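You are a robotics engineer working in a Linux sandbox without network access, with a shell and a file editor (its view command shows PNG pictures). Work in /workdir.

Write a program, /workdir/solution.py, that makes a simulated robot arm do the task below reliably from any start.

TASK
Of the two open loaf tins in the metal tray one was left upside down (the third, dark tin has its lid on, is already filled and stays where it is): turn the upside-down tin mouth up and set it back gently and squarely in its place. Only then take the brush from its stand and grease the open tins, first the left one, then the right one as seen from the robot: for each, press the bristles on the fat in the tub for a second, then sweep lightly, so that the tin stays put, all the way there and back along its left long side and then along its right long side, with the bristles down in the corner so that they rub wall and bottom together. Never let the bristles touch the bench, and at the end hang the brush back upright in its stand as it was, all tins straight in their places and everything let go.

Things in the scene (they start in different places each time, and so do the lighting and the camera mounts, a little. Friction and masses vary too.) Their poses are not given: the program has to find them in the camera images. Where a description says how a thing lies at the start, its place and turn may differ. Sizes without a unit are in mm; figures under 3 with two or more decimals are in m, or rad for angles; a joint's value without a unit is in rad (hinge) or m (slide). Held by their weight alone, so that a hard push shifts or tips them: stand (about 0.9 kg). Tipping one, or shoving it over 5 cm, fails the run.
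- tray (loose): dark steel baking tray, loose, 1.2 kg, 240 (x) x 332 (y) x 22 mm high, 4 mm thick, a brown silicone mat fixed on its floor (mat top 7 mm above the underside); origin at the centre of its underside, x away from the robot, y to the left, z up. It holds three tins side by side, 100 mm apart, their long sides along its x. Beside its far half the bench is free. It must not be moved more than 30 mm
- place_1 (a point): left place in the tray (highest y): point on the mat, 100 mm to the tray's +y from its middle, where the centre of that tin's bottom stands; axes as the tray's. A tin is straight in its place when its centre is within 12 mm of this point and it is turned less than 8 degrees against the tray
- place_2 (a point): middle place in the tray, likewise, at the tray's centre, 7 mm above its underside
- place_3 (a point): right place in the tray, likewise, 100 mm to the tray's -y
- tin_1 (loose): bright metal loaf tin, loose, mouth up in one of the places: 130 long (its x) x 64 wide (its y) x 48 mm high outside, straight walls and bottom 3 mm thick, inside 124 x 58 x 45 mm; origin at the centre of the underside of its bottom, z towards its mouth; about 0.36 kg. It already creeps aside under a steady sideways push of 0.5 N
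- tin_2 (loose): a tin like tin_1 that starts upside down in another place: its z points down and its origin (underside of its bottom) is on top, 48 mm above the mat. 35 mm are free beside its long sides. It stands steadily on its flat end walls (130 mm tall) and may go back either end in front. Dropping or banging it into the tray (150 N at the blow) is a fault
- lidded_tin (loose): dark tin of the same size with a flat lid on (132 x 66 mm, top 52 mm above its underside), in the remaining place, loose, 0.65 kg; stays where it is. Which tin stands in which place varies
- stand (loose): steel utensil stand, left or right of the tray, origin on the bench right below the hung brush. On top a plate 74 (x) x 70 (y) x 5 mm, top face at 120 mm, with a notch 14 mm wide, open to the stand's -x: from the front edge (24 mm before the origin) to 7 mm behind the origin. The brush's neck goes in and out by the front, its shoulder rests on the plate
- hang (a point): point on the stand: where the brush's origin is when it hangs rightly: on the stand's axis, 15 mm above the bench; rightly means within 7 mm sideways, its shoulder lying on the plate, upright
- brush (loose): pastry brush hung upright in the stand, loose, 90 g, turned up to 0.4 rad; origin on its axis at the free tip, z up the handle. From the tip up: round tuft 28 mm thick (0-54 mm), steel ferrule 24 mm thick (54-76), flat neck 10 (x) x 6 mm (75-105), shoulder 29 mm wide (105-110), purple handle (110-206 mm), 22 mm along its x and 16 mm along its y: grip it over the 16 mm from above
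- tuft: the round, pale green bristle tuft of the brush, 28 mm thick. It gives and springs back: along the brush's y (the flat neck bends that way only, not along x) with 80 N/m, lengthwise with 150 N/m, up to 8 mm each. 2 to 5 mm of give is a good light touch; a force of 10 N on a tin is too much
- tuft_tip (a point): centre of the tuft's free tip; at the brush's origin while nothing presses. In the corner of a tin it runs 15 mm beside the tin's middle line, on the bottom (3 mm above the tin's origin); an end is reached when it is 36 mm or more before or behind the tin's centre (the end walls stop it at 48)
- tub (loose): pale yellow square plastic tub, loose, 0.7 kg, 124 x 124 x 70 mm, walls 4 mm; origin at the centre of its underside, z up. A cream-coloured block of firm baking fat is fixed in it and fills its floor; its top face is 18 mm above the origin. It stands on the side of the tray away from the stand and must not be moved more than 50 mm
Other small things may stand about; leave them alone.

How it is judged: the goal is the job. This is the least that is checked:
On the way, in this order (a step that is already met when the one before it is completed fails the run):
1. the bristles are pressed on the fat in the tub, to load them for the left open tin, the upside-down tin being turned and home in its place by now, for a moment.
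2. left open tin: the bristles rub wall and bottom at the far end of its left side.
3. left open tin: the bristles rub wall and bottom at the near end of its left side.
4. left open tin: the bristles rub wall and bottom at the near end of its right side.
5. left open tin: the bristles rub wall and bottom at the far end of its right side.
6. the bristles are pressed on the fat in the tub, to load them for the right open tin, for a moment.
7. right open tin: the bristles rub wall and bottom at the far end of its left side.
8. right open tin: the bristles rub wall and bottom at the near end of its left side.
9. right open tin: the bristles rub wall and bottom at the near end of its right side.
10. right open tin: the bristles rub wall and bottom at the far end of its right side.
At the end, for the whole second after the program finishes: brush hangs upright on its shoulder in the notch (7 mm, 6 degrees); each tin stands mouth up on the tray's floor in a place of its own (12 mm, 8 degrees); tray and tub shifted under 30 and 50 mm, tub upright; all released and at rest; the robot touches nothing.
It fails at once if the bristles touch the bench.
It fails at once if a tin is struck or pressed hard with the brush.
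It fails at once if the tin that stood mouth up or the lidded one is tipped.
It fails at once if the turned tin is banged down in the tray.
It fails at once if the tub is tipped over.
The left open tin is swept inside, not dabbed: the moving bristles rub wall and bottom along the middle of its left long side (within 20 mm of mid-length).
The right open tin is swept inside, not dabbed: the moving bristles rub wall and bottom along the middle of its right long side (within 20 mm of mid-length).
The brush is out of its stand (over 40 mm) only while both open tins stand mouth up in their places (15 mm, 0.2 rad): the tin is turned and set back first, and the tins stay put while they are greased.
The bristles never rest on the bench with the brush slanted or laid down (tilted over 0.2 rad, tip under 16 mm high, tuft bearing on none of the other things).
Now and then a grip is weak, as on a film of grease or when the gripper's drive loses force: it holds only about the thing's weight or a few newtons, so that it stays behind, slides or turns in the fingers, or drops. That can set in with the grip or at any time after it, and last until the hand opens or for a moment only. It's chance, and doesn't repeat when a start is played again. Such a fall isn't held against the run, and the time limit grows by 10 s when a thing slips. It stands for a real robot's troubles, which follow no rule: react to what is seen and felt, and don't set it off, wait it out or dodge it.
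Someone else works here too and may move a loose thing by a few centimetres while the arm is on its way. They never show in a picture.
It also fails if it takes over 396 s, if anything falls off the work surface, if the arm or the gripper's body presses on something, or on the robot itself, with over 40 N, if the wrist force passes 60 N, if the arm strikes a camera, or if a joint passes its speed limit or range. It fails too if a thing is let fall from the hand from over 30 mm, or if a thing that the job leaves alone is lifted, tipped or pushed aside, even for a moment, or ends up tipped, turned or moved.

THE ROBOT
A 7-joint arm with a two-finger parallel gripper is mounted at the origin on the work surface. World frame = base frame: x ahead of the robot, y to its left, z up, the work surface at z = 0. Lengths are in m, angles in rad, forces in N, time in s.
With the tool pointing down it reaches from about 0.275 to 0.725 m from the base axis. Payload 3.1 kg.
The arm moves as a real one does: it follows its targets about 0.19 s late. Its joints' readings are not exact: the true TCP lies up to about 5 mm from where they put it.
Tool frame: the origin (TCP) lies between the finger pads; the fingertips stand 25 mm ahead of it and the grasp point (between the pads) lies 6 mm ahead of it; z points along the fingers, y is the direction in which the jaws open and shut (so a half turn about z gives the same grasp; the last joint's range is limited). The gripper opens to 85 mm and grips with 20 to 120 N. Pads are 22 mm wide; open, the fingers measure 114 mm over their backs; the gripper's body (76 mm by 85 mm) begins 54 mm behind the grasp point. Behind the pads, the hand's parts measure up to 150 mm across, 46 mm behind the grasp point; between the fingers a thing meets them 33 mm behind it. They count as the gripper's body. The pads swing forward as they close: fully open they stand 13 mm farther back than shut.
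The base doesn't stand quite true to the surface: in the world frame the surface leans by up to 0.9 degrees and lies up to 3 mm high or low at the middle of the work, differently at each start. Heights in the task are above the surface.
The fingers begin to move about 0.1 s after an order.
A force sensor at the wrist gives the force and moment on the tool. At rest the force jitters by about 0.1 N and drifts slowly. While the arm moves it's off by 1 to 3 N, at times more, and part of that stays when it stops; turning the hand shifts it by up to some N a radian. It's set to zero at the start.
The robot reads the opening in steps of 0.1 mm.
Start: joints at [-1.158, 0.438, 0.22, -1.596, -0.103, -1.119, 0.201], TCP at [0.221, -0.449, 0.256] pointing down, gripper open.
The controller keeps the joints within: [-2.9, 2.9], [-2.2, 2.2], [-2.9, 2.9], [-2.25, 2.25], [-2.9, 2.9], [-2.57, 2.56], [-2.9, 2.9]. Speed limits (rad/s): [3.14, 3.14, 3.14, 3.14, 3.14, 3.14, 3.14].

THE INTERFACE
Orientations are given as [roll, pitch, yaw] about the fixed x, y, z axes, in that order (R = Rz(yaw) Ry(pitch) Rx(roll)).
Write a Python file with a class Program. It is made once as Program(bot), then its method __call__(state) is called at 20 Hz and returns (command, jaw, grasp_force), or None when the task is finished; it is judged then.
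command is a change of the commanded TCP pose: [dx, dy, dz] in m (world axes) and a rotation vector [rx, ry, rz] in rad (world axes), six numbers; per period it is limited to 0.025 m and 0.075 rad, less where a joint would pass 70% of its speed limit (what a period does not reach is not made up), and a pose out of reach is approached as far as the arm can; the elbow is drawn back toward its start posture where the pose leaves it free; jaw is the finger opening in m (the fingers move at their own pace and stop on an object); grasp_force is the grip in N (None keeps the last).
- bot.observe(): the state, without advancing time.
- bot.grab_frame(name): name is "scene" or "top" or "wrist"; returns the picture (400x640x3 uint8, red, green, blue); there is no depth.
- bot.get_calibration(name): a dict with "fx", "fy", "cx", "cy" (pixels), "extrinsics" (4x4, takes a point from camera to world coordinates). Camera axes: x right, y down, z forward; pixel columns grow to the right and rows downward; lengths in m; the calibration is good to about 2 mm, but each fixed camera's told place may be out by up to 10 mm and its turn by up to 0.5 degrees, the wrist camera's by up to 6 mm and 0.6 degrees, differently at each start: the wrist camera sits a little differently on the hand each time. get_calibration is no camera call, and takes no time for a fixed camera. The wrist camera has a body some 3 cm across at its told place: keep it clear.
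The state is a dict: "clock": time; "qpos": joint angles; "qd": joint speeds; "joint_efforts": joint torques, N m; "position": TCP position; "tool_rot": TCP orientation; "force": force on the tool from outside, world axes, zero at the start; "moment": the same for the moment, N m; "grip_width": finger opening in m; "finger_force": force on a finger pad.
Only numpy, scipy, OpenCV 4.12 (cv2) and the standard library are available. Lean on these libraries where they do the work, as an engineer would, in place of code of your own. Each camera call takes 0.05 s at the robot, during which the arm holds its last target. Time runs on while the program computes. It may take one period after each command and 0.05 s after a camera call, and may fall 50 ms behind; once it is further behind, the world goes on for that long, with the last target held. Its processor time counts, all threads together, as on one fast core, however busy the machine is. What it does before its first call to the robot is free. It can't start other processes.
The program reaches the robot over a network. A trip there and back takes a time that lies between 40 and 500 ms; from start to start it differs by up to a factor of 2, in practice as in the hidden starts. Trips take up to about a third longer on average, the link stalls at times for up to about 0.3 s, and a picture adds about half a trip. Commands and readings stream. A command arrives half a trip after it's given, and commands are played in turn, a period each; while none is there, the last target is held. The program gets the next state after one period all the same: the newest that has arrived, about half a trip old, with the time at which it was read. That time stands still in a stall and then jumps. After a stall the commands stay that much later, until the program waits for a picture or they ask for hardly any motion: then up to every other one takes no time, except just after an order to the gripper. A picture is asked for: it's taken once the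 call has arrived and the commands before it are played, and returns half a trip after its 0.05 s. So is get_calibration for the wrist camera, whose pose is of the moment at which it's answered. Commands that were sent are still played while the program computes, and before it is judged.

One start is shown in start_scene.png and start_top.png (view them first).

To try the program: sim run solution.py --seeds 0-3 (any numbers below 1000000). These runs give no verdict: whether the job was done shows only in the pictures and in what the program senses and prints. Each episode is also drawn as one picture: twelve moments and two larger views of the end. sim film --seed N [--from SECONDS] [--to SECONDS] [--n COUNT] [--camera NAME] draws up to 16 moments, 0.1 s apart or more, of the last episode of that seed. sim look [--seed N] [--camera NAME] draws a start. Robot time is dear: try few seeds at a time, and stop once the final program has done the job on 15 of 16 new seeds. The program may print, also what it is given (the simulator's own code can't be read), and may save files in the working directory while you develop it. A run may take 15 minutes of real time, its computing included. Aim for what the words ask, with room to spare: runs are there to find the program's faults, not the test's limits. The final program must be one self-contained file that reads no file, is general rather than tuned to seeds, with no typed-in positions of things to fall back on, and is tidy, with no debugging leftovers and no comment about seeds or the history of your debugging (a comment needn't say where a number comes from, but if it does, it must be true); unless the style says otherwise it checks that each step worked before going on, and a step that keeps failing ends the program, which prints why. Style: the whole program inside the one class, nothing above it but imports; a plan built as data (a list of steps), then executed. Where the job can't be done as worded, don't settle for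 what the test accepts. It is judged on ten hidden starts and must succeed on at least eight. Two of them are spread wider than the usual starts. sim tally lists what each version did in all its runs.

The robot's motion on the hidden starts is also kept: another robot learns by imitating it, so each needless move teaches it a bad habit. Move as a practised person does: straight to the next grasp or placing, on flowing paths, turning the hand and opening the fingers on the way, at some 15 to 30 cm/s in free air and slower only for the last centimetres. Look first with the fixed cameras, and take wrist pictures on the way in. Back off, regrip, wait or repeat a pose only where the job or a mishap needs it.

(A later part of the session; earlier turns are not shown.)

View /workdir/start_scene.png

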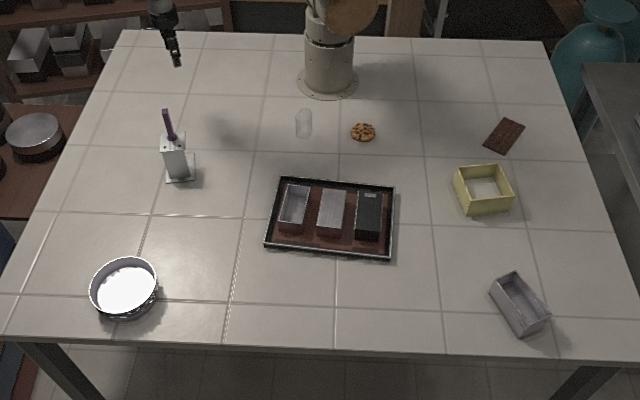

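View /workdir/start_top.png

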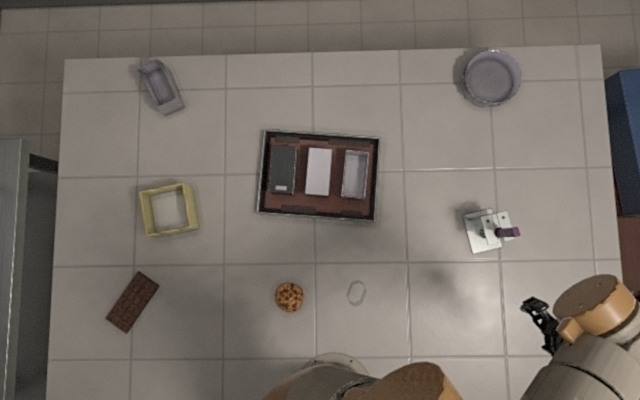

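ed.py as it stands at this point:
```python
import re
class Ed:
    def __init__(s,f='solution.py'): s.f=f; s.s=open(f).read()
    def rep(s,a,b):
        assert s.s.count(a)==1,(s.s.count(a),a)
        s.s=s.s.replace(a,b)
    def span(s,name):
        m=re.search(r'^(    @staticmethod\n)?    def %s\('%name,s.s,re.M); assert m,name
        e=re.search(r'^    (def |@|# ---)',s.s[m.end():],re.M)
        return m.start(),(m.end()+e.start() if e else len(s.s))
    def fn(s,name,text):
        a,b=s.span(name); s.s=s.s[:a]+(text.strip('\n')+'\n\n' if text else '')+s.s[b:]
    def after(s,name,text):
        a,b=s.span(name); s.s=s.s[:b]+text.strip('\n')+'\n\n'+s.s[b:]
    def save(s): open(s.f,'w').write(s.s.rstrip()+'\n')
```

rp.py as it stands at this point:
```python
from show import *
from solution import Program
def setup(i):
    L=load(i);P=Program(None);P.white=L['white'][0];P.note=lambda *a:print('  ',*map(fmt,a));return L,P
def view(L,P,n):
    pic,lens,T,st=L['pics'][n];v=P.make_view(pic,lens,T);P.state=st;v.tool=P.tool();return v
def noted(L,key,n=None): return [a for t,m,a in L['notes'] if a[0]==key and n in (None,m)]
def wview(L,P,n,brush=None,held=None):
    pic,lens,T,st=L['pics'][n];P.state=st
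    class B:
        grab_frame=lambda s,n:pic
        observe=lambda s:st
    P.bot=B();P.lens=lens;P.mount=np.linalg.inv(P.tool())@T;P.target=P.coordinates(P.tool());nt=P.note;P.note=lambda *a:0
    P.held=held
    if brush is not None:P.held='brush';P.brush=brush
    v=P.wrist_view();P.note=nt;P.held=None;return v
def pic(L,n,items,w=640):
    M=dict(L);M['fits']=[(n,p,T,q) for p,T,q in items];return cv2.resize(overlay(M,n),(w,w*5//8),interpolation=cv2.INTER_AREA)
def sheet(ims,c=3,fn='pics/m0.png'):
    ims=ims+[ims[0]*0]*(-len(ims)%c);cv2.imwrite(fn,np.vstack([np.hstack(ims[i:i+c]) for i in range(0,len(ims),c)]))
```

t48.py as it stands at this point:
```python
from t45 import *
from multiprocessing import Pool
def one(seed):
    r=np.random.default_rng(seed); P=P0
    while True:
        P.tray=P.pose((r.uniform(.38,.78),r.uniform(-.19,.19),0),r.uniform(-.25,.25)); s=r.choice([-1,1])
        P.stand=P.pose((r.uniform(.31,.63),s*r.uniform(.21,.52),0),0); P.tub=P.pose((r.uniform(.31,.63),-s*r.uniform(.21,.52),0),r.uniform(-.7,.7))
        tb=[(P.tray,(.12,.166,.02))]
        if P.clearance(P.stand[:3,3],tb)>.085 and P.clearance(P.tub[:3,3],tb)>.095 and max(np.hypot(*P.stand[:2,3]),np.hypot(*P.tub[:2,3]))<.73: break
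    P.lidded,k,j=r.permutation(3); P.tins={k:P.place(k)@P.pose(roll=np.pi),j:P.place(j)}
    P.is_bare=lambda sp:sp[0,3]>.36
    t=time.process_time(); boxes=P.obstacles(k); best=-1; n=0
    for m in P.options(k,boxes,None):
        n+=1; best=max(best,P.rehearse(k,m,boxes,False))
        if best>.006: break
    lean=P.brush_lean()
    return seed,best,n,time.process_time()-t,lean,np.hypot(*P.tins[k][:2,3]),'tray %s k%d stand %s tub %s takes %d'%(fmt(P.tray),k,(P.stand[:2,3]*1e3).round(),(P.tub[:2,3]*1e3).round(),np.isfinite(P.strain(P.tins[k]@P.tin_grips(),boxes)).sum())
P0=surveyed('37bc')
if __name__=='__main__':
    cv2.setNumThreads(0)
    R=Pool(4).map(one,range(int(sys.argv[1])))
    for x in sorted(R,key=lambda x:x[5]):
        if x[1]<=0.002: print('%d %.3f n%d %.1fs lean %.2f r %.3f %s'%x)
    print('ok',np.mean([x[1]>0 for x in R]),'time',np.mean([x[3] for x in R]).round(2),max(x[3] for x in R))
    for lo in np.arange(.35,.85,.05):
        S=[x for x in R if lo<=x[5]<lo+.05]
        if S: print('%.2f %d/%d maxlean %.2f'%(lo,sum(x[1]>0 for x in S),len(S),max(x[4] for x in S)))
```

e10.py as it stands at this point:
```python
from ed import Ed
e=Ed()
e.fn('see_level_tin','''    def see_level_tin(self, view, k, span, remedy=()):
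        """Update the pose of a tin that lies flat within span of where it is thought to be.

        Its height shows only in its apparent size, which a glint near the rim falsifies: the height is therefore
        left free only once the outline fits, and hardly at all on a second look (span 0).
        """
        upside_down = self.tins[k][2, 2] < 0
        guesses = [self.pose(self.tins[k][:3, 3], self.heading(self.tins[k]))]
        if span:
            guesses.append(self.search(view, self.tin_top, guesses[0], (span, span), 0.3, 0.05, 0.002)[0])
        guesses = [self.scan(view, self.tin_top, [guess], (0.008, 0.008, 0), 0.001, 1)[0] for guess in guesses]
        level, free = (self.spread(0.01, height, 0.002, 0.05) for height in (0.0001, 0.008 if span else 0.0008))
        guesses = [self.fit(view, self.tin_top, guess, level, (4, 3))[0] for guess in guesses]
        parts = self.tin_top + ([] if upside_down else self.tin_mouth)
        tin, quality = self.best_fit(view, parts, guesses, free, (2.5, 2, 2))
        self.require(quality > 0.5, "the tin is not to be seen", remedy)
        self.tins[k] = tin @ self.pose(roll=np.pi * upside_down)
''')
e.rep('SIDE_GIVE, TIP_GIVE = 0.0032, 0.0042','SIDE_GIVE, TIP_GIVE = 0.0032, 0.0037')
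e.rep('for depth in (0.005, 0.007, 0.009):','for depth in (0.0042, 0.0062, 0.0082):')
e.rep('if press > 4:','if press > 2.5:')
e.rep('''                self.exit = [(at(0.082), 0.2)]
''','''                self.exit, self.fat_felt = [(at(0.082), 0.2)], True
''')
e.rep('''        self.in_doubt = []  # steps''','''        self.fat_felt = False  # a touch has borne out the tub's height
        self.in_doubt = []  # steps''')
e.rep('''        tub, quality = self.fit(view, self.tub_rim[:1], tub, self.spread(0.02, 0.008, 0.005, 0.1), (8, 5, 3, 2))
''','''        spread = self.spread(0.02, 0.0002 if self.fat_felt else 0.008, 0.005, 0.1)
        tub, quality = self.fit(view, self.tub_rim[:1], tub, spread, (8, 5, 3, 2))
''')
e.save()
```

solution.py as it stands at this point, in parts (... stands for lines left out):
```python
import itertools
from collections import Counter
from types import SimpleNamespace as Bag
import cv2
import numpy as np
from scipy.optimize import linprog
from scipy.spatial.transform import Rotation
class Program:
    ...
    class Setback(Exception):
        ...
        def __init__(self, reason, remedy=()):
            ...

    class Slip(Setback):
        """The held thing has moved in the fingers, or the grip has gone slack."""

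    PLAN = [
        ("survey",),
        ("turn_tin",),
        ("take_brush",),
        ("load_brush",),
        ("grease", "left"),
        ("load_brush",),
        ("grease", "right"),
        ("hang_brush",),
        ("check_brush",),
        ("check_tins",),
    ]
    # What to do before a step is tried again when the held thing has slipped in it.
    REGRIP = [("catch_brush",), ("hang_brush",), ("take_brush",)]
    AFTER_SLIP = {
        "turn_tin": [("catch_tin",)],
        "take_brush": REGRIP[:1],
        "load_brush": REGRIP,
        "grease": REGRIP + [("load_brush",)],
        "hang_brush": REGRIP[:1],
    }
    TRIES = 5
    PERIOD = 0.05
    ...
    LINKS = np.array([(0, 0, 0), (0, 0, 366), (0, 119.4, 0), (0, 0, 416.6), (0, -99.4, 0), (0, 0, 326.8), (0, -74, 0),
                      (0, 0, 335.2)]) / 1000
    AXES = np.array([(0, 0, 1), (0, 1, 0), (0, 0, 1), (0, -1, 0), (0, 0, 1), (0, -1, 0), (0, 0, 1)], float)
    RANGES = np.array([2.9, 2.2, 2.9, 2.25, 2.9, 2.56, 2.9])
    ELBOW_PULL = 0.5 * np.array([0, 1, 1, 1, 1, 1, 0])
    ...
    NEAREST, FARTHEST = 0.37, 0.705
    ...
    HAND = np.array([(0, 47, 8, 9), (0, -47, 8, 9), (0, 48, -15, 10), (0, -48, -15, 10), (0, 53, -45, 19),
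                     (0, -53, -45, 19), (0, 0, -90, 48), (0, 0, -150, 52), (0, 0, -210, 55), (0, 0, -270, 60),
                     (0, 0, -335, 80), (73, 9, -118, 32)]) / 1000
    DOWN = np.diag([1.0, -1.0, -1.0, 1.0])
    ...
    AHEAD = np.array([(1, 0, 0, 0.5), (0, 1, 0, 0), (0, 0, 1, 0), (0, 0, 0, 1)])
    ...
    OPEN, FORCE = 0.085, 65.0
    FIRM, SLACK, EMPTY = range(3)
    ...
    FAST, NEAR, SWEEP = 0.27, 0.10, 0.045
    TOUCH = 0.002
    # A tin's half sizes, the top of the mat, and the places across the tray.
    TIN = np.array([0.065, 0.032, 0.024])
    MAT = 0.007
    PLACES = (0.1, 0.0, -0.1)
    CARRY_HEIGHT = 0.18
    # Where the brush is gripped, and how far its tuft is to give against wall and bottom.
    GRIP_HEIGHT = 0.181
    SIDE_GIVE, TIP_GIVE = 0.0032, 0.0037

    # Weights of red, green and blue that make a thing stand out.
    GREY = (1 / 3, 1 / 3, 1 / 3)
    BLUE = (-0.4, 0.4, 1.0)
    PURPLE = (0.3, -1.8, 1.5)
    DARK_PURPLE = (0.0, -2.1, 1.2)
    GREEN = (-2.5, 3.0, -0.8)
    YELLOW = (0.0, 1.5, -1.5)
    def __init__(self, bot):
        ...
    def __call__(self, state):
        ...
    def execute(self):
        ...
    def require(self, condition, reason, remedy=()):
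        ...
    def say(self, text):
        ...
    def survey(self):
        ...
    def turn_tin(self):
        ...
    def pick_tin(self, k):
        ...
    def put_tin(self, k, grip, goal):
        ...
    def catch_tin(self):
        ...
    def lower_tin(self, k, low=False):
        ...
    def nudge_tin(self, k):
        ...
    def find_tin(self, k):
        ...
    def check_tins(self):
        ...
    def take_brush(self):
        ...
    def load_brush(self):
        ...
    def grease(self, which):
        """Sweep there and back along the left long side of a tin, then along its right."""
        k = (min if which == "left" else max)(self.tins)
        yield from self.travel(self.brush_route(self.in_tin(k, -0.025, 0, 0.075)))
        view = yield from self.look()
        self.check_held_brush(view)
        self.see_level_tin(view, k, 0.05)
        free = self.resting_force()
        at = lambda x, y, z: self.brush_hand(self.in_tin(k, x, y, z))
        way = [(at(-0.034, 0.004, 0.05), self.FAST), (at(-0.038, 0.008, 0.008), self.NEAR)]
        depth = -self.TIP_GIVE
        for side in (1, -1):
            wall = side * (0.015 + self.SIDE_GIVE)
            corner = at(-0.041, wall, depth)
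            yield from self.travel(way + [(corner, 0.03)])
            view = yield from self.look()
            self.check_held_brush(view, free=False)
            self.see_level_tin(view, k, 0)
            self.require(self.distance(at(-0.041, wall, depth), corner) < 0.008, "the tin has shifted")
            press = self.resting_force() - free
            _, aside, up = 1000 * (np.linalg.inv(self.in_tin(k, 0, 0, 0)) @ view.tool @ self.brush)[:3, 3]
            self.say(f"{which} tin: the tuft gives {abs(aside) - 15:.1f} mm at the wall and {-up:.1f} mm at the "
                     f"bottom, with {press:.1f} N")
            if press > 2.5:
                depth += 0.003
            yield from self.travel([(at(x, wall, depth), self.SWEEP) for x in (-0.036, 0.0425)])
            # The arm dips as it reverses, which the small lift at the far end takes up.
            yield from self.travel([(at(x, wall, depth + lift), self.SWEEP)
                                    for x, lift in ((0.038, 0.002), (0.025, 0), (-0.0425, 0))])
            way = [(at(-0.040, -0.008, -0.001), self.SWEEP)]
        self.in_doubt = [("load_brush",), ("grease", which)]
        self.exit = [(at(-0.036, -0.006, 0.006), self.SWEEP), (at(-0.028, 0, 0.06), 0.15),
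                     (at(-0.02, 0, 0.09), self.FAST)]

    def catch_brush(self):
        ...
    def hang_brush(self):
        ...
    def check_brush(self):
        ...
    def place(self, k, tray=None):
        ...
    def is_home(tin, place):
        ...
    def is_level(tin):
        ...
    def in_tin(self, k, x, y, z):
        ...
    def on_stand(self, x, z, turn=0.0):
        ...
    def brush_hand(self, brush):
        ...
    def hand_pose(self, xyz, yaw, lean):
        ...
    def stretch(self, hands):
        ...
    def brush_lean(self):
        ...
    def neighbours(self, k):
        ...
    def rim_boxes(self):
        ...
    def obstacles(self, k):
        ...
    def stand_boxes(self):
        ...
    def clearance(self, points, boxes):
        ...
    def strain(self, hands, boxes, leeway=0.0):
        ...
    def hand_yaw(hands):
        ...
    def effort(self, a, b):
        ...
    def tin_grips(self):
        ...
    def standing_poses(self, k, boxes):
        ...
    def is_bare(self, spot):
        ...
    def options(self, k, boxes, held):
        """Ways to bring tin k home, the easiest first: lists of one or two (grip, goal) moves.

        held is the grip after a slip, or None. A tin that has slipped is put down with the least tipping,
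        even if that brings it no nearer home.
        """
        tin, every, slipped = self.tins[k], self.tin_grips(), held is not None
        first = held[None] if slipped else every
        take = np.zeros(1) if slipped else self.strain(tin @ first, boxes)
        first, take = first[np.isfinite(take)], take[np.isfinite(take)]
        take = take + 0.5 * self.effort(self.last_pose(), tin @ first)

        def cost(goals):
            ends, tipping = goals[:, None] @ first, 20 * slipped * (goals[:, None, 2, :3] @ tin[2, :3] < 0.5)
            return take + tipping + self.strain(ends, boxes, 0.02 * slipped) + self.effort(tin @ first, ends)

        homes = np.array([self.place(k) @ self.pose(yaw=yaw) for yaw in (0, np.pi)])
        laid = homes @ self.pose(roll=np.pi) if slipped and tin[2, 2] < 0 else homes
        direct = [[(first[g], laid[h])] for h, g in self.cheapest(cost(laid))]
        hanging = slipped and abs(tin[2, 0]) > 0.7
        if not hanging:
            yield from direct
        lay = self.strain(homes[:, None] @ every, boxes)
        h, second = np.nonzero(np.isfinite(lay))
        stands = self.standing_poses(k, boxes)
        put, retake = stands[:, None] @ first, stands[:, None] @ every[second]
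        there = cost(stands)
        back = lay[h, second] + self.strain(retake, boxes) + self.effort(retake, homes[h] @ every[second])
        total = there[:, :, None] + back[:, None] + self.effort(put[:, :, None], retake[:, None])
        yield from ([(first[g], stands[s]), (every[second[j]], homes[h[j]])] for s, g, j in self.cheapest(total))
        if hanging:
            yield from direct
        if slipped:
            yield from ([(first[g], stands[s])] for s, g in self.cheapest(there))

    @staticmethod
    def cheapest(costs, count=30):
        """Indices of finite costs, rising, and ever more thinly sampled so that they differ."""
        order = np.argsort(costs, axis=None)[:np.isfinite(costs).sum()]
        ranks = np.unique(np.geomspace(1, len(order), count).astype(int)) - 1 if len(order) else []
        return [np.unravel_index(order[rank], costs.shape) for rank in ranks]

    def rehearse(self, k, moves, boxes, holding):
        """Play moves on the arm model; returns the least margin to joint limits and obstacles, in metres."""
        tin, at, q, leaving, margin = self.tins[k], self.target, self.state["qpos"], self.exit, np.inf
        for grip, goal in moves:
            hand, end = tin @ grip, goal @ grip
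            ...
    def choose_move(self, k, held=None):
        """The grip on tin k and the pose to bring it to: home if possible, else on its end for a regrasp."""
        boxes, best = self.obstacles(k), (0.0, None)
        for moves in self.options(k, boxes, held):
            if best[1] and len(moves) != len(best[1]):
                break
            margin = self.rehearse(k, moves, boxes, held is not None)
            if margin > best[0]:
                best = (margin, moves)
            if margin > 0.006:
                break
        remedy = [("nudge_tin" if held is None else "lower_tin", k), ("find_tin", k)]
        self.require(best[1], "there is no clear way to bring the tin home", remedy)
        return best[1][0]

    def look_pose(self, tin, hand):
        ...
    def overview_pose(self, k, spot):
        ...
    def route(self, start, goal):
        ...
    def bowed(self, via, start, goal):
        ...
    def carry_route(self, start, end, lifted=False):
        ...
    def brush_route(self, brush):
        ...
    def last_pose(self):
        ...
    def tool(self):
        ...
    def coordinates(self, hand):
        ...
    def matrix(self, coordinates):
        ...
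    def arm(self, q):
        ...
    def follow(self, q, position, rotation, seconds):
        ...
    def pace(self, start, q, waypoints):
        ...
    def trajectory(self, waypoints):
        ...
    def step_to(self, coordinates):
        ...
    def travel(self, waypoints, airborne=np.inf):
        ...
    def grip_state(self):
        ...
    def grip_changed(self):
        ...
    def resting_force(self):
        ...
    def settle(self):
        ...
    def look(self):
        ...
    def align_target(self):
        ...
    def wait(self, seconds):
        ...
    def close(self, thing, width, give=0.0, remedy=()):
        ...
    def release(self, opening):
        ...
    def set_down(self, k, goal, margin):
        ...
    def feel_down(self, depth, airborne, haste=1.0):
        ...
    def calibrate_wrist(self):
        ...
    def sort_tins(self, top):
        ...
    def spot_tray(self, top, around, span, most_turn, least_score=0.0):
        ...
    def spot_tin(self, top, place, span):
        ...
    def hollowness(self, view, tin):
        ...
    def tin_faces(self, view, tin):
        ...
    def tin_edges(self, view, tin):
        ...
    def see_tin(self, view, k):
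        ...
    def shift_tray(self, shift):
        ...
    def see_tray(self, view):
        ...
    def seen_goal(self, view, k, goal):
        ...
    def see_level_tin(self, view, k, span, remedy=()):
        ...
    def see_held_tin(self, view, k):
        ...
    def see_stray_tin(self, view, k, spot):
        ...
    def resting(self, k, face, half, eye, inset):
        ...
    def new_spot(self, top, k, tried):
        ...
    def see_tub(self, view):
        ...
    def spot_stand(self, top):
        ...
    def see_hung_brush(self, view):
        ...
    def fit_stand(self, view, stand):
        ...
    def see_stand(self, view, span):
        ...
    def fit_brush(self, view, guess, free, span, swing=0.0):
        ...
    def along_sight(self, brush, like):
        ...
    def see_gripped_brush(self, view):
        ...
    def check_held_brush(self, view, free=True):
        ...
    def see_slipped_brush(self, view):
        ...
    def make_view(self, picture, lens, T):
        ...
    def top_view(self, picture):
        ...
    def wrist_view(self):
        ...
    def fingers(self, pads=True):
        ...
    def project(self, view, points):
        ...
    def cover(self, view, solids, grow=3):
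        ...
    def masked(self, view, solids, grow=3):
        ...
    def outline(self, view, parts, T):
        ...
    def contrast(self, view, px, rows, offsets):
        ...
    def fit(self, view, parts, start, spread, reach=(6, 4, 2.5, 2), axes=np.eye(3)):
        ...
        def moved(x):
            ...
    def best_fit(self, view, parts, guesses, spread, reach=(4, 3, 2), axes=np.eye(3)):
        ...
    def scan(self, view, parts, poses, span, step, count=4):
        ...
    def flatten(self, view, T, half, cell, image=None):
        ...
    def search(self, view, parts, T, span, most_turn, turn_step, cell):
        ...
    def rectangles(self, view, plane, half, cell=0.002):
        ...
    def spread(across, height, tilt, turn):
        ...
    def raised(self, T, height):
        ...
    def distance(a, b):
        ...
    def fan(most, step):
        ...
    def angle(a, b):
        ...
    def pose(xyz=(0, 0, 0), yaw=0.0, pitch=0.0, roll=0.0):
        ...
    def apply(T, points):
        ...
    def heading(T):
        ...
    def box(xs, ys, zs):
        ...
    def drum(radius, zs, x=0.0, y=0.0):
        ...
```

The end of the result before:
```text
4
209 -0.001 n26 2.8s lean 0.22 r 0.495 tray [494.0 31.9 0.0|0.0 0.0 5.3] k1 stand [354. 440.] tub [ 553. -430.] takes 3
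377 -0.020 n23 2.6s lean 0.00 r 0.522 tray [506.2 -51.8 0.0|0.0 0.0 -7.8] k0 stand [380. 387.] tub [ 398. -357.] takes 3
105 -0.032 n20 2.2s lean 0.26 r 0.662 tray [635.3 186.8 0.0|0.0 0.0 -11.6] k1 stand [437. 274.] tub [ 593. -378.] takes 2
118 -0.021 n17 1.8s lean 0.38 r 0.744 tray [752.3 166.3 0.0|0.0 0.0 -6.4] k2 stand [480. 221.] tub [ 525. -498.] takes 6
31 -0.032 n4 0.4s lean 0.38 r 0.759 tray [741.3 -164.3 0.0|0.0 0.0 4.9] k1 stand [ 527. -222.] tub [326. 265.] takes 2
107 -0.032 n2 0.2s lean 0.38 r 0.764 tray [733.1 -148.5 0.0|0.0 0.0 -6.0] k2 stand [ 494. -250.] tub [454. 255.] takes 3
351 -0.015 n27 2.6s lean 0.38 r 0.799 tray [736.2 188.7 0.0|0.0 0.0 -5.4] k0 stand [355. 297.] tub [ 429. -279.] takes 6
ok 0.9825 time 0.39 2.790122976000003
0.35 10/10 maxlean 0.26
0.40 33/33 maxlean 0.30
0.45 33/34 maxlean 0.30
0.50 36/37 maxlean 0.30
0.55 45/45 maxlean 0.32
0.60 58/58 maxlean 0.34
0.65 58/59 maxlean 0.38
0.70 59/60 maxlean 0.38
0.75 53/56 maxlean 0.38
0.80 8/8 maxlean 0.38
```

```bash
cd /workdir && cat > t49.py <<'E'
from t48 import *
np.set_printoptions(precision=2,suppress=True,linewidth=200)
for seed in map(int,sys.argv[1:]):
    print(one(seed)); P=P0; k=[k for k,t in P.tins.items() if t[2,2]<0][0]; boxes=P.obstacles(k); pace=P.pace
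    def spy(*a):
        r=pace(*a); _,_,J,b=r; room=np.minimum(P.clearance(b[...,:3],boxes),b[...,2])-b[...,3]; m=P.RANGES-np.abs(J)
        print('   room %.3f (ball %d at %.2f) joint %d %.2f at %.2f elbow %.2f'%(room.min(),room.min(0).argmin(),room.min(1).argmin()/len(J),m.min(0).argmin()+1,m.min(),m.min(1).argmin()/len(J),-J[:,3].max()),end=''); return r
    P.pace=spy
    for m in list(P.options(k,boxes,None))[::3]:
        print(fmt(P.tins[k]@m[0][0]),fmt(m[0][1]@m[0][0])); P.rehearse(k,m,boxes,False); print()
    del P.pace
E
python3 t49.py 209 377 105
```

```text
(209, np.float64(-0.0007865238205160829), 26, 2.326617995, np.float64(0.22), np.float64(0.49504406981936705), 'tray [494.0 31.9 0.0|0.0 0.0 5.3] k1 stand [354. 440.] tub [ 553. -430.] takes 3')
[537.0 35.9 45.6|180.0 21.0 5.3] [528.2 20.4 115.2|-180.0 -69.0 95.3]
   room 0.044 (ball 6 at 0.98) joint 4 0.16 at 0.80 elbow 1.21   room -0.045 (ball 4 at 0.55) joint 4 0.30 at 0.16 elbow 0.97
[537.0 35.9 45.6|180.0 21.0 5.3] [558.4 52.5 115.2|180.0 -69.0 -84.7]
   room -0.011 (ball 4 at 0.98) joint 4 0.36 at 0.76 elbow 1.01   room 0.002 (ball 5 at 0.05) joint 4 0.09 at 0.39 elbow 1.03
[537.0 35.9 45.6|180.0 21.0 5.3] [495.5 46.4 115.2|180.0 -69.0 -95.9]
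   room -0.010 (ball 4 at 0.98) joint 7 0.29 at 0.98 elbow 1.03   room -0.001 (ball 5 at 0.05) joint 4 -0.11 at 0.42 elbow 1.11
[537.0 35.9 45.6|180.0 21.0 5.3] [561.1 23.5 115.2|-180.0 -69.0 95.3]
   room 0.044 (ball 6 at 0.98) joint 4 0.20 at 0.80 elbow 1.17   room -0.040 (ball 4 at 0.56) joint 4 0.30 at 0.80 elbow 0.82
[537.0 35.9 45.6|180.0 21.0 5.3] [528.4 49.5 115.2|180.0 -69.0 -95.9]
   room 0.012 (ball 4 at 0.98) joint 7 0.35 at 0.98 elbow 0.89   room 0.011 (ball 5 at 0.07) joint 4 -0.16 at 0.43 elbow 1.02
[537.0 35.9 45.6|180.0 21.0 5.3] [495.4 17.3 115.2|-180.0 -69.0 95.3]
   room 0.044 (ball 6 at 0.98) joint 4 0.12 at 0.80 elbow 1.21   room -0.045 (ball 5 at 0.55) joint 4 0.31 at 0.16 elbow 1.04
[536.4 35.8 45.8|180.0 15.0 5.3] [459.6 14.1 114.6|180.0 -75.0 84.1]
   room 0.035 (ball 6 at 0.98) joint 4 -0.11 at 0.80 elbow 1.36   room -0.063 (ball 4 at 0.57) joint 4 0.20 at 0.80 elbow 0.96
[536.4 35.8 45.8|180.0 15.0 5.3] [465.5 42.9 114.6|180.0 -75.0 -107.2]
   room -0.008 (ball 5 at 0.88) joint 7 0.23 at 0.98 elbow 0.86   room 0.017 (ball 4 at 0.00) joint 4 -0.24 at 0.49 elbow 1.01
[536.4 35.8 45.8|180.0 15.0 5.3] [468.1 15.7 114.6|-180.0 -75.0 117.8]
   room 0.035 (ball 6 at 0.98) joint 4 0.09 at 0.77 elbow 1.03   room -0.012 (ball 10 at 0.57) joint 4 0.11 at 0.82 elbow 0.84
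(377, np.float64(-0.02043983629295422), 23, 2.6761107850000005, np.float64(0.0), np.float64(0.5219371546653848), 'tray [506.2 -51.8 0.0|0.0 0.0 -7.8] k0 stand [380. 387.] tub [ 398. -357.] takes 3')
[477.6 53.0 45.8|180.0 -15.0 -7.8] [488.4 61.4 114.6|180.0 75.0 82.2]
   room -0.051 (ball 4 at 0.97) joint 4 0.10 at 0.47 elbow 1.12   room -0.043 (ball 4 at 0.00) joint 4 0.26 at 0.73 elbow 0.97
[477.6 53.0 45.8|180.0 -15.0 -7.8] [550.9 52.6 114.6|180.0 75.0 93.4]
   room -0.052 (ball 4 at 0.97) joint 4 0.10 at 0.46 elbow 1.01   room -0.047 (ball 4 at 0.00) joint 4 0.41 at 0.75 elbow 0.97
[477.6 53.0 45.8|180.0 -15.0 -7.8] [550.9 52.6 114.6|180.0 75.0 93.4]
   room -0.052 (ball 4 at 0.97) joint 4 0.10 at 0.46 elbow 1.01   room -0.047 (ball 4 at 0.00) joint 4 0.46 at 0.75 elbow 0.82
[562.0 41.5 45.8|180.0 15.0 -7.8] [517.1 27.6 114.6|180.0 -75.0 82.2]
   room 0.035 (ball 6 at 0.98) joint 4 -0.29 at 0.83 elbow 1.25   room -0.030 (ball 3 at 0.57) joint 4 0.25 at 0.98 elbow 0.86
[477.6 53.0 45.8|180.0 -15.0 -7.8] [455.7 65.9 114.6|180.0 75.0 82.2]
   room -0.070 (ball 4 at 0.97) joint 4 0.10 at 0.47 elbow 1.22   room -0.057 (ball 5 at 0.00) joint 4 0.24 at 0.73 elbow 0.81
[562.5 41.4 45.6|180.0 21.0 -7.8] [552.7 23.2 115.2|180.0 -69.0 93.4]
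   room 0.044 (ball 6 at 0.98) joint 4 0.09 at 0.81 elbow 1.09   room -0.057 (ball 4 at 0.58) joint 4 0.31 at 0.16 elbow 0.83
[562.0 41.5 45.8|180.0 15.0 -7.8] [521.1 57.0 114.6|-180.0 -75.0 -97.8]
   room -0.044 (ball 3 at 0.98) joint 7 0.33 at 0.98 elbow 0.81   room -0.041 (ball 5 at 0.07) joint 4 -0.20 at 0.43 elbow 0.92
[562.5 41.4 45.6|180.0 21.0 -7.8] [491.2 60.6 115.2|-180.0 -69.0 -109.1]
   room 0.000 (ball 3 at 0.98) joint 7 0.24 at 0.98 elbow 0.78   room 0.017 (ball 4 at 0.00) joint 4 -0.28 at 0.77 elbow 0.89
(105, np.float64(-0.032), 20, 2.5721350360000006, np.float64(0.26), np.float64(0.6621598223118635), 'tray [635.3 186.8 0.0|0.0 0.0 -11.6] k1 stand [437. 274.] tub [ 593. -378.] takes 2')
[593.6 195.3 45.8|180.0 -15.0 -11.6] [365.9 76.2 107.6|-180.0 75.0 -67.8]
   room 0.015 (ball 6 at 0.62) joint 4 0.21 at 0.26 elbow 1.08   room -0.032 (ball 11 at 0.69) joint 4 0.17 at 0.52 elbow 1.17
[593.6 195.3 45.8|180.0 -15.0 -11.6] [352.1 102.2 107.6|180.0 75.0 123.4]
   room -0.032 (ball 11 at 0.84) joint 4 -0.01 at 0.93 elbow 1.02   room 0.015 (ball 6 at 0.98) joint 4 0.11 at 0.02 elbow 1.01
[593.0 195.4 45.6|180.0 -21.0 -11.6] [368.4 77.7 108.2|180.0 69.0 -56.6]
   room 0.004 (ball 8 at 0.62) joint 4 0.18 at 0.28 elbow 1.21   room -0.032 (ball 11 at 0.69) joint 4 -0.00 at 0.50 elbow 1.20
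[593.6 195.3 45.8|180.0 -15.0 -11.6] [365.9 76.2 107.6|-180.0 75.0 -67.8]
   room 0.015 (ball 6 at 0.62) joint 4 0.21 at 0.26 elbow 1.08   room -0.032 (ball 11 at 0.68) joint 4 0.12 at 0.51 elbow 1.30
[593.0 195.4 45.6|180.0 -21.0 -11.6] [352.3 102.0 108.2|180.0 69.0 123.4]
   room -0.032 (ball 11 at 0.84) joint 4 -0.06 at 0.93 elbow 1.20   room 0.004 (ball 8 at 0.98) joint 4 0.05 at 0.02 elbow 1.08
[593.0 195.4 45.6|180.0 -21.0 -11.6] [427.1 65.7 108.2|180.0 69.0 -56.6]
   room 0.004 (ball 8 at 0.62) joint 4 0.18 at 0.28 elbow 1.10   room -0.034 (ball 7 at 0.65) joint 4 0.03 at 0.50 elbow 1.11
[593.0 195.4 45.6|180.0 -21.0 -11.6] [357.5 104.2 108.2|180.0 69.0 100.9]
   room -0.032 (ball 11 at 0.86) joint 4 0.18 at 0.26 elbow 1.17   room -0.019 (ball 11 at 0.10) joint 4 0.43 at 0.02 elbow 1.32
```

```bash
cd /workdir && cat > e12.py <<'E'
from ed import Ed
e=Ed()
e.rep('''    def cheapest(costs, count=30):
        """Indices of finite costs, rising, and ever more thinly sampled so that they differ."""
        order = np.argsort(costs, axis=None)[:np.isfinite(costs).sum()]
        ranks = np.unique(np.geomspace(1, len(order), count).astype(int)) - 1 if len(order) else []
        return [np.unravel_index(order[rank], costs.shape) for rank in ranks]
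''','''    def cheapest(costs, rounds=1):
        """Indices of finite costs; in each round rising, and ever more thinly sampled so that they differ."""
        order = np.argsort(costs, axis=None)[:np.isfinite(costs).sum()]
        ranks = np.geomspace(1, len(order), 30 * rounds).reshape(30, rounds).T.astype(int).flat if len(order) else []
        return [np.unravel_index(order[rank - 1], costs.shape) for rank in dict.fromkeys(ranks)]
''')
e.rep('''        yield from ([(first[g], stands[s]), (every[second[j]], homes[h[j]])] for s, g, j in self.cheapest(total))
''','''        for s, g, j in self.cheapest(total, 1 if slipped else 10):
            yield [(first[g], stands[s]), (every[second[j]], homes[h[j]])]
''')
e.rep('''        for moves in self.options(k, boxes, held):
            if best[1] and len(moves) != len(best[1]):
''','''        for count, moves in enumerate(self.options(k, boxes, held)):
            if best[1] and (count > 30 or len(moves) != len(best[1])):
''')
e.save()
E
python3 e12.py; sed -i 's/if best>.006: break/if best>.006 or (best>0 and n>30): break/' t48.py; export OMP_NUM_THREADS=1 OPENBLAS_NUM_THREADS=1; python3 t48.py 400
sed 's/uniform(.38,.78),r.uniform(-.19,.19),0),r.uniform(-.25,.25)/uniform(.44,.70),r.uniform(-.135,.135),0),r.uniform(-.17,.17)/; s/uniform(.31,.63)/uniform(.34,.59)/g; s/uniform(.21,.52)/uniform(.25,.48)/g' t48.py > t48u.py; python3 t48u.py 500
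```

```text
377 0.001 n31 2.8s lean 0.00 r 0.522 tray [506.2 -51.8 0.0|0.0 0.0 -7.8] k0 stand [380. 387.] tub [ 398. -357.] takes 3
105 -0.032 n36 4.4s lean 0.26 r 0.662 tray [635.3 186.8 0.0|0.0 0.0 -11.6] k1 stand [437. 274.] tub [ 593. -378.] takes 2
118 -0.016 n24 2.8s lean 0.38 r 0.744 tray [752.3 166.3 0.0|0.0 0.0 -6.4] k2 stand [480. 221.] tub [ 525. -498.] takes 6
315 0.000 n31 2.9s lean 0.38 r 0.749 tray [720.3 171.9 0.0|0.0 0.0 12.2] k0 stand [436. 277.] tub [ 352. -412.] takes 4
31 -0.032 n4 0.6s lean 0.38 r 0.759 tray [741.3 -164.3 0.0|0.0 0.0 4.9] k1 stand [ 527. -222.] tub [326. 265.] takes 2
107 -0.032 n2 0.2s lean 0.38 r 0.764 tray [733.1 -148.5 0.0|0.0 0.0 -6.0] k2 stand [ 494. -250.] tub [454. 255.] takes 3
ok 0.99 time 0.42 4.351171563000001
0.35 10/10 maxlean 0.26
0.40 33/33 maxlean 0.30
0.45 34/34 maxlean 0.30
0.50 37/37 maxlean 0.30
0.55 45/45 maxlean 0.32
0.60 58/58 maxlean 0.34
0.65 58/59 maxlean 0.38
0.70 59/60 maxlean 0.38
0.75 54/56 maxlean 0.38
0.80 8/8 maxlean 0.38
377 -0.004 n54 6.3s lean 0.00 r 0.535 tray [522.0 -36.8 0.0|0.0 0.0 -5.3] k0 stand [395. 381.] tub [ 408. -359.] takes 3
ok 0.998 time 0.45 6.312277901000002
0.40 9/9 maxlean 0.28
0.45 70/70 maxlean 0.32
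0.50 84/85 maxlean 0.34
0.55 83/83 maxlean 0.30
0.60 115/115 maxlean 0.30
0.65 112/112 maxlean 0.32
0.70 26/26 maxlean 0.38
```

```bash
cd /workdir && python3 - <<'E'
from rp import *
np.set_printoptions(precision=1,suppress=True,linewidth=200)
L,P=setup('37bc')
S=[s[0] for s in L['states']]
i=np.argmax([np.linalg.norm(s['force']) for s in S]); print('peak',S[i]['clock'],S[i]['force'])
for f in L['fits']:
    if len(f[1])==2 and np.allclose(np.abs(f[1][0][0]).max(0),(.065,.032,.024),atol=6e-4): print(f[0],fmt(f[2]),'%.2f'%f[3]); tin=f[2]
br=[x for x in L['fits'] if len(x[1])>=3 and np.abs(x[1][0][0][:,0]).max()<.012][-1]; P.state=L['pics'][br[0]][3]; b=np.linalg.inv(P.tool())@br[2]@P.pose((0,0,-P.GRIP_HEIGHT))
for st,tg,j in L['states'][::4]:
    if 38.5<st['clock']<52: P.state=st; print('%.1f'%st['clock'],1000*(np.linalg.inv(tin)@P.tool()@b)[:3,3],st['force'],'q4 %.2f'%st['qpos'][3])
E
```

```text
peak 7.5583 [-0.9 -1.2 12.8]
7 [700.9 51.2 42.3|0.0 -0.0 -6.6] 0.60
7 [700.9 40.4 32.3|-0.0 -0.0 -7.7] 1.00
8 [699.8 43.0 31.9|-0.0 -0.0 -7.4] 0.96
9 [700.0 41.3 31.7|-0.0 0.0 -7.6] 1.00
38.7 [-26.4   7.7  40.5] [1.4 0.9 0.1] q4 -1.22
38.9 [-32.1   1.1  22.1] [ 0.2 -1.   0.4] q4 -1.29
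39.1 [-35.9   4.2   1.2] [ 0.9  0.3 -0.8] q4 -1.33
39.3 [-38.    8.5 -12.5] [-0.7  0.1  0.2] q4 -1.35
39.5 [-38.6  12.8 -18.4] [-0.3 -0.3  0. ] q4 -1.36
39.7 [-39.8  15.7 -22.6] [-0.4 -0.1 -0.6] q4 -1.36
40.2 [-40.7  17.9 -24.8] [ 0.2 -0.3 -0.1] q4 -1.37
40.5 [-40.7  18.5 -24.9] [ 0.3 -0.3  0.1] q4 -1.37
40.6 [-40.4  20.1 -25.1] [-0.2 -0.1 -0.1] q4 -1.37
40.9 [-34.   20.2 -25.1] [-0.8 -0.5  0.1] q4 -1.35
41.0 [-25.3  19.9 -25.3] [-0.2  0.4  0.2] q4 -1.32
41.2 [-16.3  19.8 -25.1] [-0.1 -0.4 -0. ] q4 -1.28
41.5 [ -7.3  19.8 -25.1] [-0.1 -0.3 -0.3] q4 -1.25
41.6 [  1.7  19.8 -25.1] [-0.2 -0.5  0.1] q4 -1.21
41.9 [ 10.6  19.9 -25. ] [-0.2 -0.7  0.1] q4 -1.17
42.0 [ 19.7  19.9 -25. ] [-0.8 -0.4 -0.5] q4 -1.13
42.2 [ 28.7  19.9 -25. ] [-0.7 -0.  -0.1] q4 -1.09
42.5 [ 36.9  20.  -25.1] [-0.1 -0.5  0.3] q4 -1.05
42.6 [ 40.8  19.9 -25.1] [-0.4 -0.1  0.1] q4 -1.03
42.9 [ 41.4  20.  -24.9] [-0.2 -0.3  0.2] q4 -1.03
43.0 [ 36.9  19.3 -27.5] [ 0.3 -0.4 -0.1] q4 -1.04
43.2 [ 31.4  15.5 -24.9] [ 0.2 -1.2  0.1] q4 -1.08
43.5 [ 22.3  18.2 -24.7] [0.3 0.2 0.3] q4 -1.13
43.6 [ 13.3  19.4 -24.7] [-0.  -0.6  0.2] q4 -1.17
43.9 [  4.3  19.8 -24.7] [ 0.4 -0.3 -0.2] q4 -1.21
44.0 [ -4.7  19.8 -24.7] [ 0.5 -0.5 -0.2] q4 -1.25
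44.2 [-13.7  19.8 -24.7] [ 0.3 -0.2  0.2] q4 -1.29
44.5 [-22.7  19.8 -24.7] [ 0.6 -0.4 -0.1] q4 -1.32
44.6 [-31.7  19.8 -24.7] [ 0.7 -0.5 -0.5] q4 -1.36
44.9 [-39.5  19.8 -24.6] [ 0.2 -0.5 -0.2] q4 -1.39
45.0 [-42.6  19.8 -24.7] [ 0.3 -0.3 -0.1] q4 -1.40
45.2 [-43.1  19.6 -24.9] [ 0.3 -0.7 -0.5] q4 -1.40
45.5 [-43.8  19.8 -24.6] [ 0.2  0.1 -0.5] q4 -1.40
45.6 [-42.6   9.9 -23.7] [ 0.3  0.5 -0.5] q4 -1.41
45.9 [-41.3  -1.3 -22.8] [-0.5 -0.2 -0.6] q4 -1.41
46.0 [-40.9  -9.2 -22.8] [ 0.3  0.2 -0.4] q4 -1.42
46.2 [-41.4 -13.9 -24. ] [-0.3  0.4 -0.4] q4 -1.42
46.8 [-41.7 -16.1 -24.9] [ 0.   0.2 -0.2] q4 -1.43
47.0 [-41.7 -16.2 -24.9] [ 0.   0.2 -0.1] q4 -1.43
47.2 [-41.6 -16.6 -24.9] [-0.   0.5 -0.4] q4 -1.43
47.4 [-35.2 -16.8 -21.7] [-0.3  0.4  0.4] q4 -1.41
47.6 [-28.2 -17.7 -24.4] [ 0.2 -0.2 -0.1] q4 -1.38
47.8 [-19.4 -18.2 -25. ] [-0.1 -0.   0. ] q4 -1.34
48.0 [-10.6 -18.3 -25.1] [-0.1  0.8 -0.2] q4 -1.31
48.2 [ -1.6 -18.4 -25.1] [-0.7 -0.  -0.2] q4 -1.27
48.4 [  7.4 -18.4 -25.1] [-0.6  1.  -0.3] q4 -1.23
48.6 [ 16.4 -18.4 -25.1] [-0.2  0.2  0.3] q4 -1.19
48.8 [ 25.4 -18.4 -25.1] [-0.1  0.7 -0.5] q4 -1.15
49.0 [ 34.3 -18.4 -25.2] [-0.   0.5  0. ] q4 -1.11
49.2 [ 40.3 -18.5 -25.3] [-0.6  0.5 -0.3] q4 -1.08
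49.4 [ 41.8 -18.4 -25. ] [-0.   0.7  0.2] q4 -1.08
49.6 [ 41.8 -18.4 -25. ] [0.6 0.4 0.3] q4 -1.08
49.8 [ 34.6 -20.4 -26.9] [0.4 1.1 0.2] q4 -1.11
50.0 [ 27.4 -21.6 -24.6] [0.3 0.3 0.3] q4 -1.15
50.2 [ 18.1 -19.2 -24.9] [ 0.5 -0.   0.2] q4 -1.19
50.4 [  9.2 -18.6 -24.8] [0.  0.4 0.2] q4 -1.23
50.6 [  0.2 -18.5 -24.8] [ 0.4  0.6 -0.3] q4 -1.27
50.8 [ -8.8 -18.4 -24.8] [ 0.3 -0.2  0.3] q4 -1.30
51.0 [-17.7 -18.4 -24.8] [-0.1 -0.2  0.1] q4 -1.34
51.2 [-26.8 -18.4 -24.8] [0.4 0.5 0.2] q4 -1.38
51.4 [-35.5 -18.4 -24.8] [ 0.1  0.7 -0.4] q4 -1.41
```

```bash
cd /workdir && cat > e13.py <<'E'
from ed import Ed
e=Ed()
e.rep('''            yield from self.travel([(at(x, wall, depth), self.SWEEP) for x in (-0.036, 0.0425)])
            # The arm dips as it reverses, which the small lift at the far end takes up.
            yield from self.travel([(at(x, wall, depth + lift), self.SWEEP)
                                    for x, lift in ((0.038, 0.002), (0.025, 0), (-0.0425, 0))])
''','''            for stroke in self.STROKES:
                yield from self.travel([(at(x, wall, depth + lift), self.SWEEP) for x, lift in stroke])
''')
e.rep('''    SIDE_GIVE, TIP_GIVE = 0.0032, 0.0037
''','''    SIDE_GIVE, TIP_GIVE = 0.0032, 0.004
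    # There and back along a tin, as (x, lift); the lifts take up how the arm rises and dips as it reverses.
    STROKES = [[(-0.038, -0.0015), (-0.027, 0), (0.0425, 0)], [(0.039, 0.0035), (0.027, 0), (-0.0425, 0)]]
''')
e.save()
E
python3 e13.py; cat > devsw.py <<'E'

Logged=Program
class Program(Logged):
    PLAN=[("survey",),("skip",),("take_brush",),("grease","left"),("probe",)]
    def skip(s):
        s.tins={k:T for k,T in s.tins.items() if T[2,2]>0}; s.confirmed=set(s.tins); s.k=min(s.tins)
    def tipx(s): return 1000*(np.linalg.inv(s.in_tin(s.k,0,0,0))@s.tool()@s.brush)[:3,3]
    def travel(s,way,*a):
        sweep=all(sp==s.SWEEP for _,sp in way); tr=[]
        for i,c in enumerate(Logged.travel(s,way,*a)):
            yield c
            if sweep and 5<i<24 and i%2==0: tr.append(s.tipx())
        if sweep: print(' '.join('%.0f:%.1f/%.1f'%(x,abs(y)-15,-z) for x,y,z in tr))
    def probe(s):
        s.exit=[]; Z=[];F=[]
        for z in (-4,-6,-4,-2,0,2,4,6,4,2,0,-2,-4,-6):
            yield from s.travel([(s.brush_hand(s.in_tin(s.k,-0.035,0,z/1000)),0.02)]); yield from s.wait(0.4)
            f=[]
            for _ in range(8):
                yield np.zeros(6); f.append(s.state['force'][2])
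            Z.append(s.tipx()[2]); F.append(np.mean(f))
        Z,F=np.array(Z),np.array(F); on=np.arange(-5,5,.1)
        print(' '.join('%.1f:%.2f'%p for p in zip(Z,F))); print('onset %.1f'%on[np.argmin([np.std(F-.15*np.maximum(o-Z,0)) for o in on])])
E
cat solution.py devtail.py devsw.py > dev.py; sim run dev.py --seeds 200,202,205,207 | sed 's/(forces smoothed.*limit)//' | grep -v -e drawn -e printed
```

```text
seed 200: ran (47.57 s, 1.06 s of it while the program computed)
  peaks : {'wrist_N': 7.16, 'joint_speed': 0.32}
    log a2ef
     14.5 s  left tin: the tuft gives 3.6 mm at the wall and 4.1 mm at the bottom, with 0.5 N
    -42:3.7/4.2 -42:3.7/4.4 -40:3.9/4.4 -36:4.7/4.6 -34:4.7/4.8 -30:3.6/4.6 -26:5.3/4.4 -22:6.1/4.2 -17:5.9/4.2
    42:3.4/3.9 42:3.2/3.8 42:3.3/3.8 40:2.7/4.5 36:2.5/4.7 33:1.2/3.5 29:0.3/3.3 25:0.8/3.6 20:2.1/3.7
     21.2 s  left tin: the tuft gives 2.6 mm at the wall and 2.0 mm at the bottom, with 0.7 N
    -40:2.7/2.7 -40:2.7/3.0 -41:2.6/4.1 -40:2.7/5.8 -35:3.8/5.6 -31:3.2/5.1 -26:2.9/4.9 -22:3.0/4.6 -17:3.1/4.5
    42:3.1/4.2 42:3.1/4.1 42:3.2/4.1 39:3.4/4.9 36:2.5/4.9 33:4.0/3.7 29:4.5/3.5 24:5.2/3.8 20:5.9/4.0
    -4.2:-0.00 -5.7:0.11 -5.7:-0.04 -2.2:-0.52 -0.2:-0.83 1.8:-1.38 3.8:-1.25 5.8:-1.01 5.1:-0.87 1.8:-0.73 -0.2:-0.71 -2.1:-0.35 -4.2:-0.08 -6.2:0.36
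    onset 1.8
     46.1 s  done
seed 202: ran (50.87 s, 1.0 s of it while the program computed)
  peaks : {'wrist_N': 2.32, 'joint_speed': 0.31}
    log 56b5
     17.8 s  left tin: the tuft gives 2.2 mm at the wall and 3.0 mm at the bottom, with -0.1 N
    -40:2.2/3.0 -40:2.2/3.1 -40:2.2/3.6 -41:2.7/4.9 -39:3.3/5.9 -31:2.8/5.1 -26:3.0/4.6 -23:3.1/4.5 -18:3.1/4.3
    42:4.6/4.2 42:4.0/4.1 42:3.6/4.2 42:3.0/4.2 38:3.0/3.8 32:3.6/3.6 30:4.4/3.6 25:3.6/3.8 21:3.3/4.0
     24.6 s  left tin: the tuft gives 2.8 mm at the wall and 3.5 mm at the bottom, with 0.1 N
    -41:2.9/3.5 -41:2.8/3.6 -41:2.8/3.9 -39:2.7/4.4 -35:2.8/4.7 -32:4.0/4.7 -28:4.9/4.5 -24:4.5/4.3 -19:4.0/4.2
    42:2.9/4.2 42:2.7/4.1 42:2.3/4.2 42:2.2/4.2 39:1.5/3.8 33:1.1/3.6 30:1.0/3.6 25:2.3/3.8 21:2.8/4.0
    -3.8:-0.98 -6.0:-0.34 -4.4:-0.55 -2.1:-1.11 -0.1:-1.18 1.9:-1.38 3.9:-1.37 5.8:-1.05 4.2:-1.29 1.9:-1.15 -0.1:-1.18 -2.1:-1.02 -4.1:-0.91 -6.1:-0.67
    onset -1.2
     49.3 s  done
seed 205: ran (47.3 s, 1.29 s of it while the program computed)
  peaks : {'wrist_N': 13.36, 'joint_speed': 0.41}
    log 5201
     14.5 s  left tin: the tuft gives 2.7 mm at the wall and 4.1 mm at the bottom, with 0.4 N
    -42:3.5/4.7 -41:3.8/4.5 -38:4.6/4.4 -34:5.4/4.3 -32:5.5/4.5 -29:7.3/4.6 -24:5.7/4.3 -19:4.6/4.2 -14:4.1/4.2
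    42:3.4/3.8 42:3.4/3.8 42:3.1/3.9 37:1.0/5.7 35:-0.9/4.4 31:0.2/3.4 26:2.1/3.6 22:2.9/3.7 18:3.2/3.7
     21.1 s  left tin: the tuft gives 2.4 mm at the wall and 3.9 mm at the bottom, with 0.2 N
    -41:2.7/3.9 -41:2.7/3.9 -40:2.9/3.2 -35:3.6/1.7 -32:3.2/3.0 -28:2.9/3.9 -24:3.0/4.0 -19:3.0/4.0 -15:3.0/4.1
    42:3.0/3.9 42:3.0/3.9 42:3.1/4.1 37:4.1/5.7 34:5.8/4.3 31:7.3/3.3 27:5.8/3.6 22:4.3/3.9 18:3.7/3.8
    -4.0:-0.04 -5.5:0.14 -5.6:0.14 -2.0:-0.59 0.0:-0.61 2.0:-0.54 4.0:-0.52 6.0:-0.54 4.8:-0.41 2.1:-0.51 0.1:-0.24 -1.9:-0.18 -3.9:-0.18 -5.9:0.17
    onset -1.4
     45.9 s  done
seed 207: ran (49.85 s, 1.28 s of it while the program computed)
  peaks : {'wrist_N': 12.83, 'joint_speed': 0.34}
    log f493
     16.5 s  left tin: the tuft gives 3.7 mm at the wall and 4.7 mm at the bottom, with 0.5 N
    -41:4.5/4.0 -40:4.5/3.9 -40:4.6/4.0 -38:4.9/4.2 -34:6.4/4.4 -32:6.8/4.5 -29:6.9/4.4 -24:5.1/4.1 -20:4.9/4.0
    43:3.7/3.9 43:3.7/3.7 43:3.7/3.6 43:3.7/3.6 40:1.7/4.4 36:-0.1/4.0 33:1.0/3.2 28:2.5/3.3 24:3.1/3.5
     23.4 s  left tin: the tuft gives 2.4 mm at the wall and 3.4 mm at the bottom, with 0.6 N
    -41:2.4/3.4 -41:2.5/3.4 -41:2.5/3.4 -41:2.4/3.3 -36:1.1/2.4 -33:2.8/3.2 -29:2.7/3.9 -25:2.6/4.0 -20:2.7/4.0
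    42:2.8/4.0 43:2.8/3.8 43:2.7/3.8 43:2.8/3.8 39:3.9/4.6 35:4.1/4.0 33:6.4/3.2 28:5.4/3.3 24:4.0/3.6
    -3.8:-0.76 -5.3:-0.30 -5.5:-0.20 -1.9:-0.69 0.2:-1.15 2.1:-1.54 4.1:-1.35 6.2:-1.19 5.4:-1.06 2.2:-0.99 0.2:-1.04 -1.9:-0.87 -3.8:-0.53 -5.8:-0.31
    onset 0.7
     48.3 s  done
4 run
```

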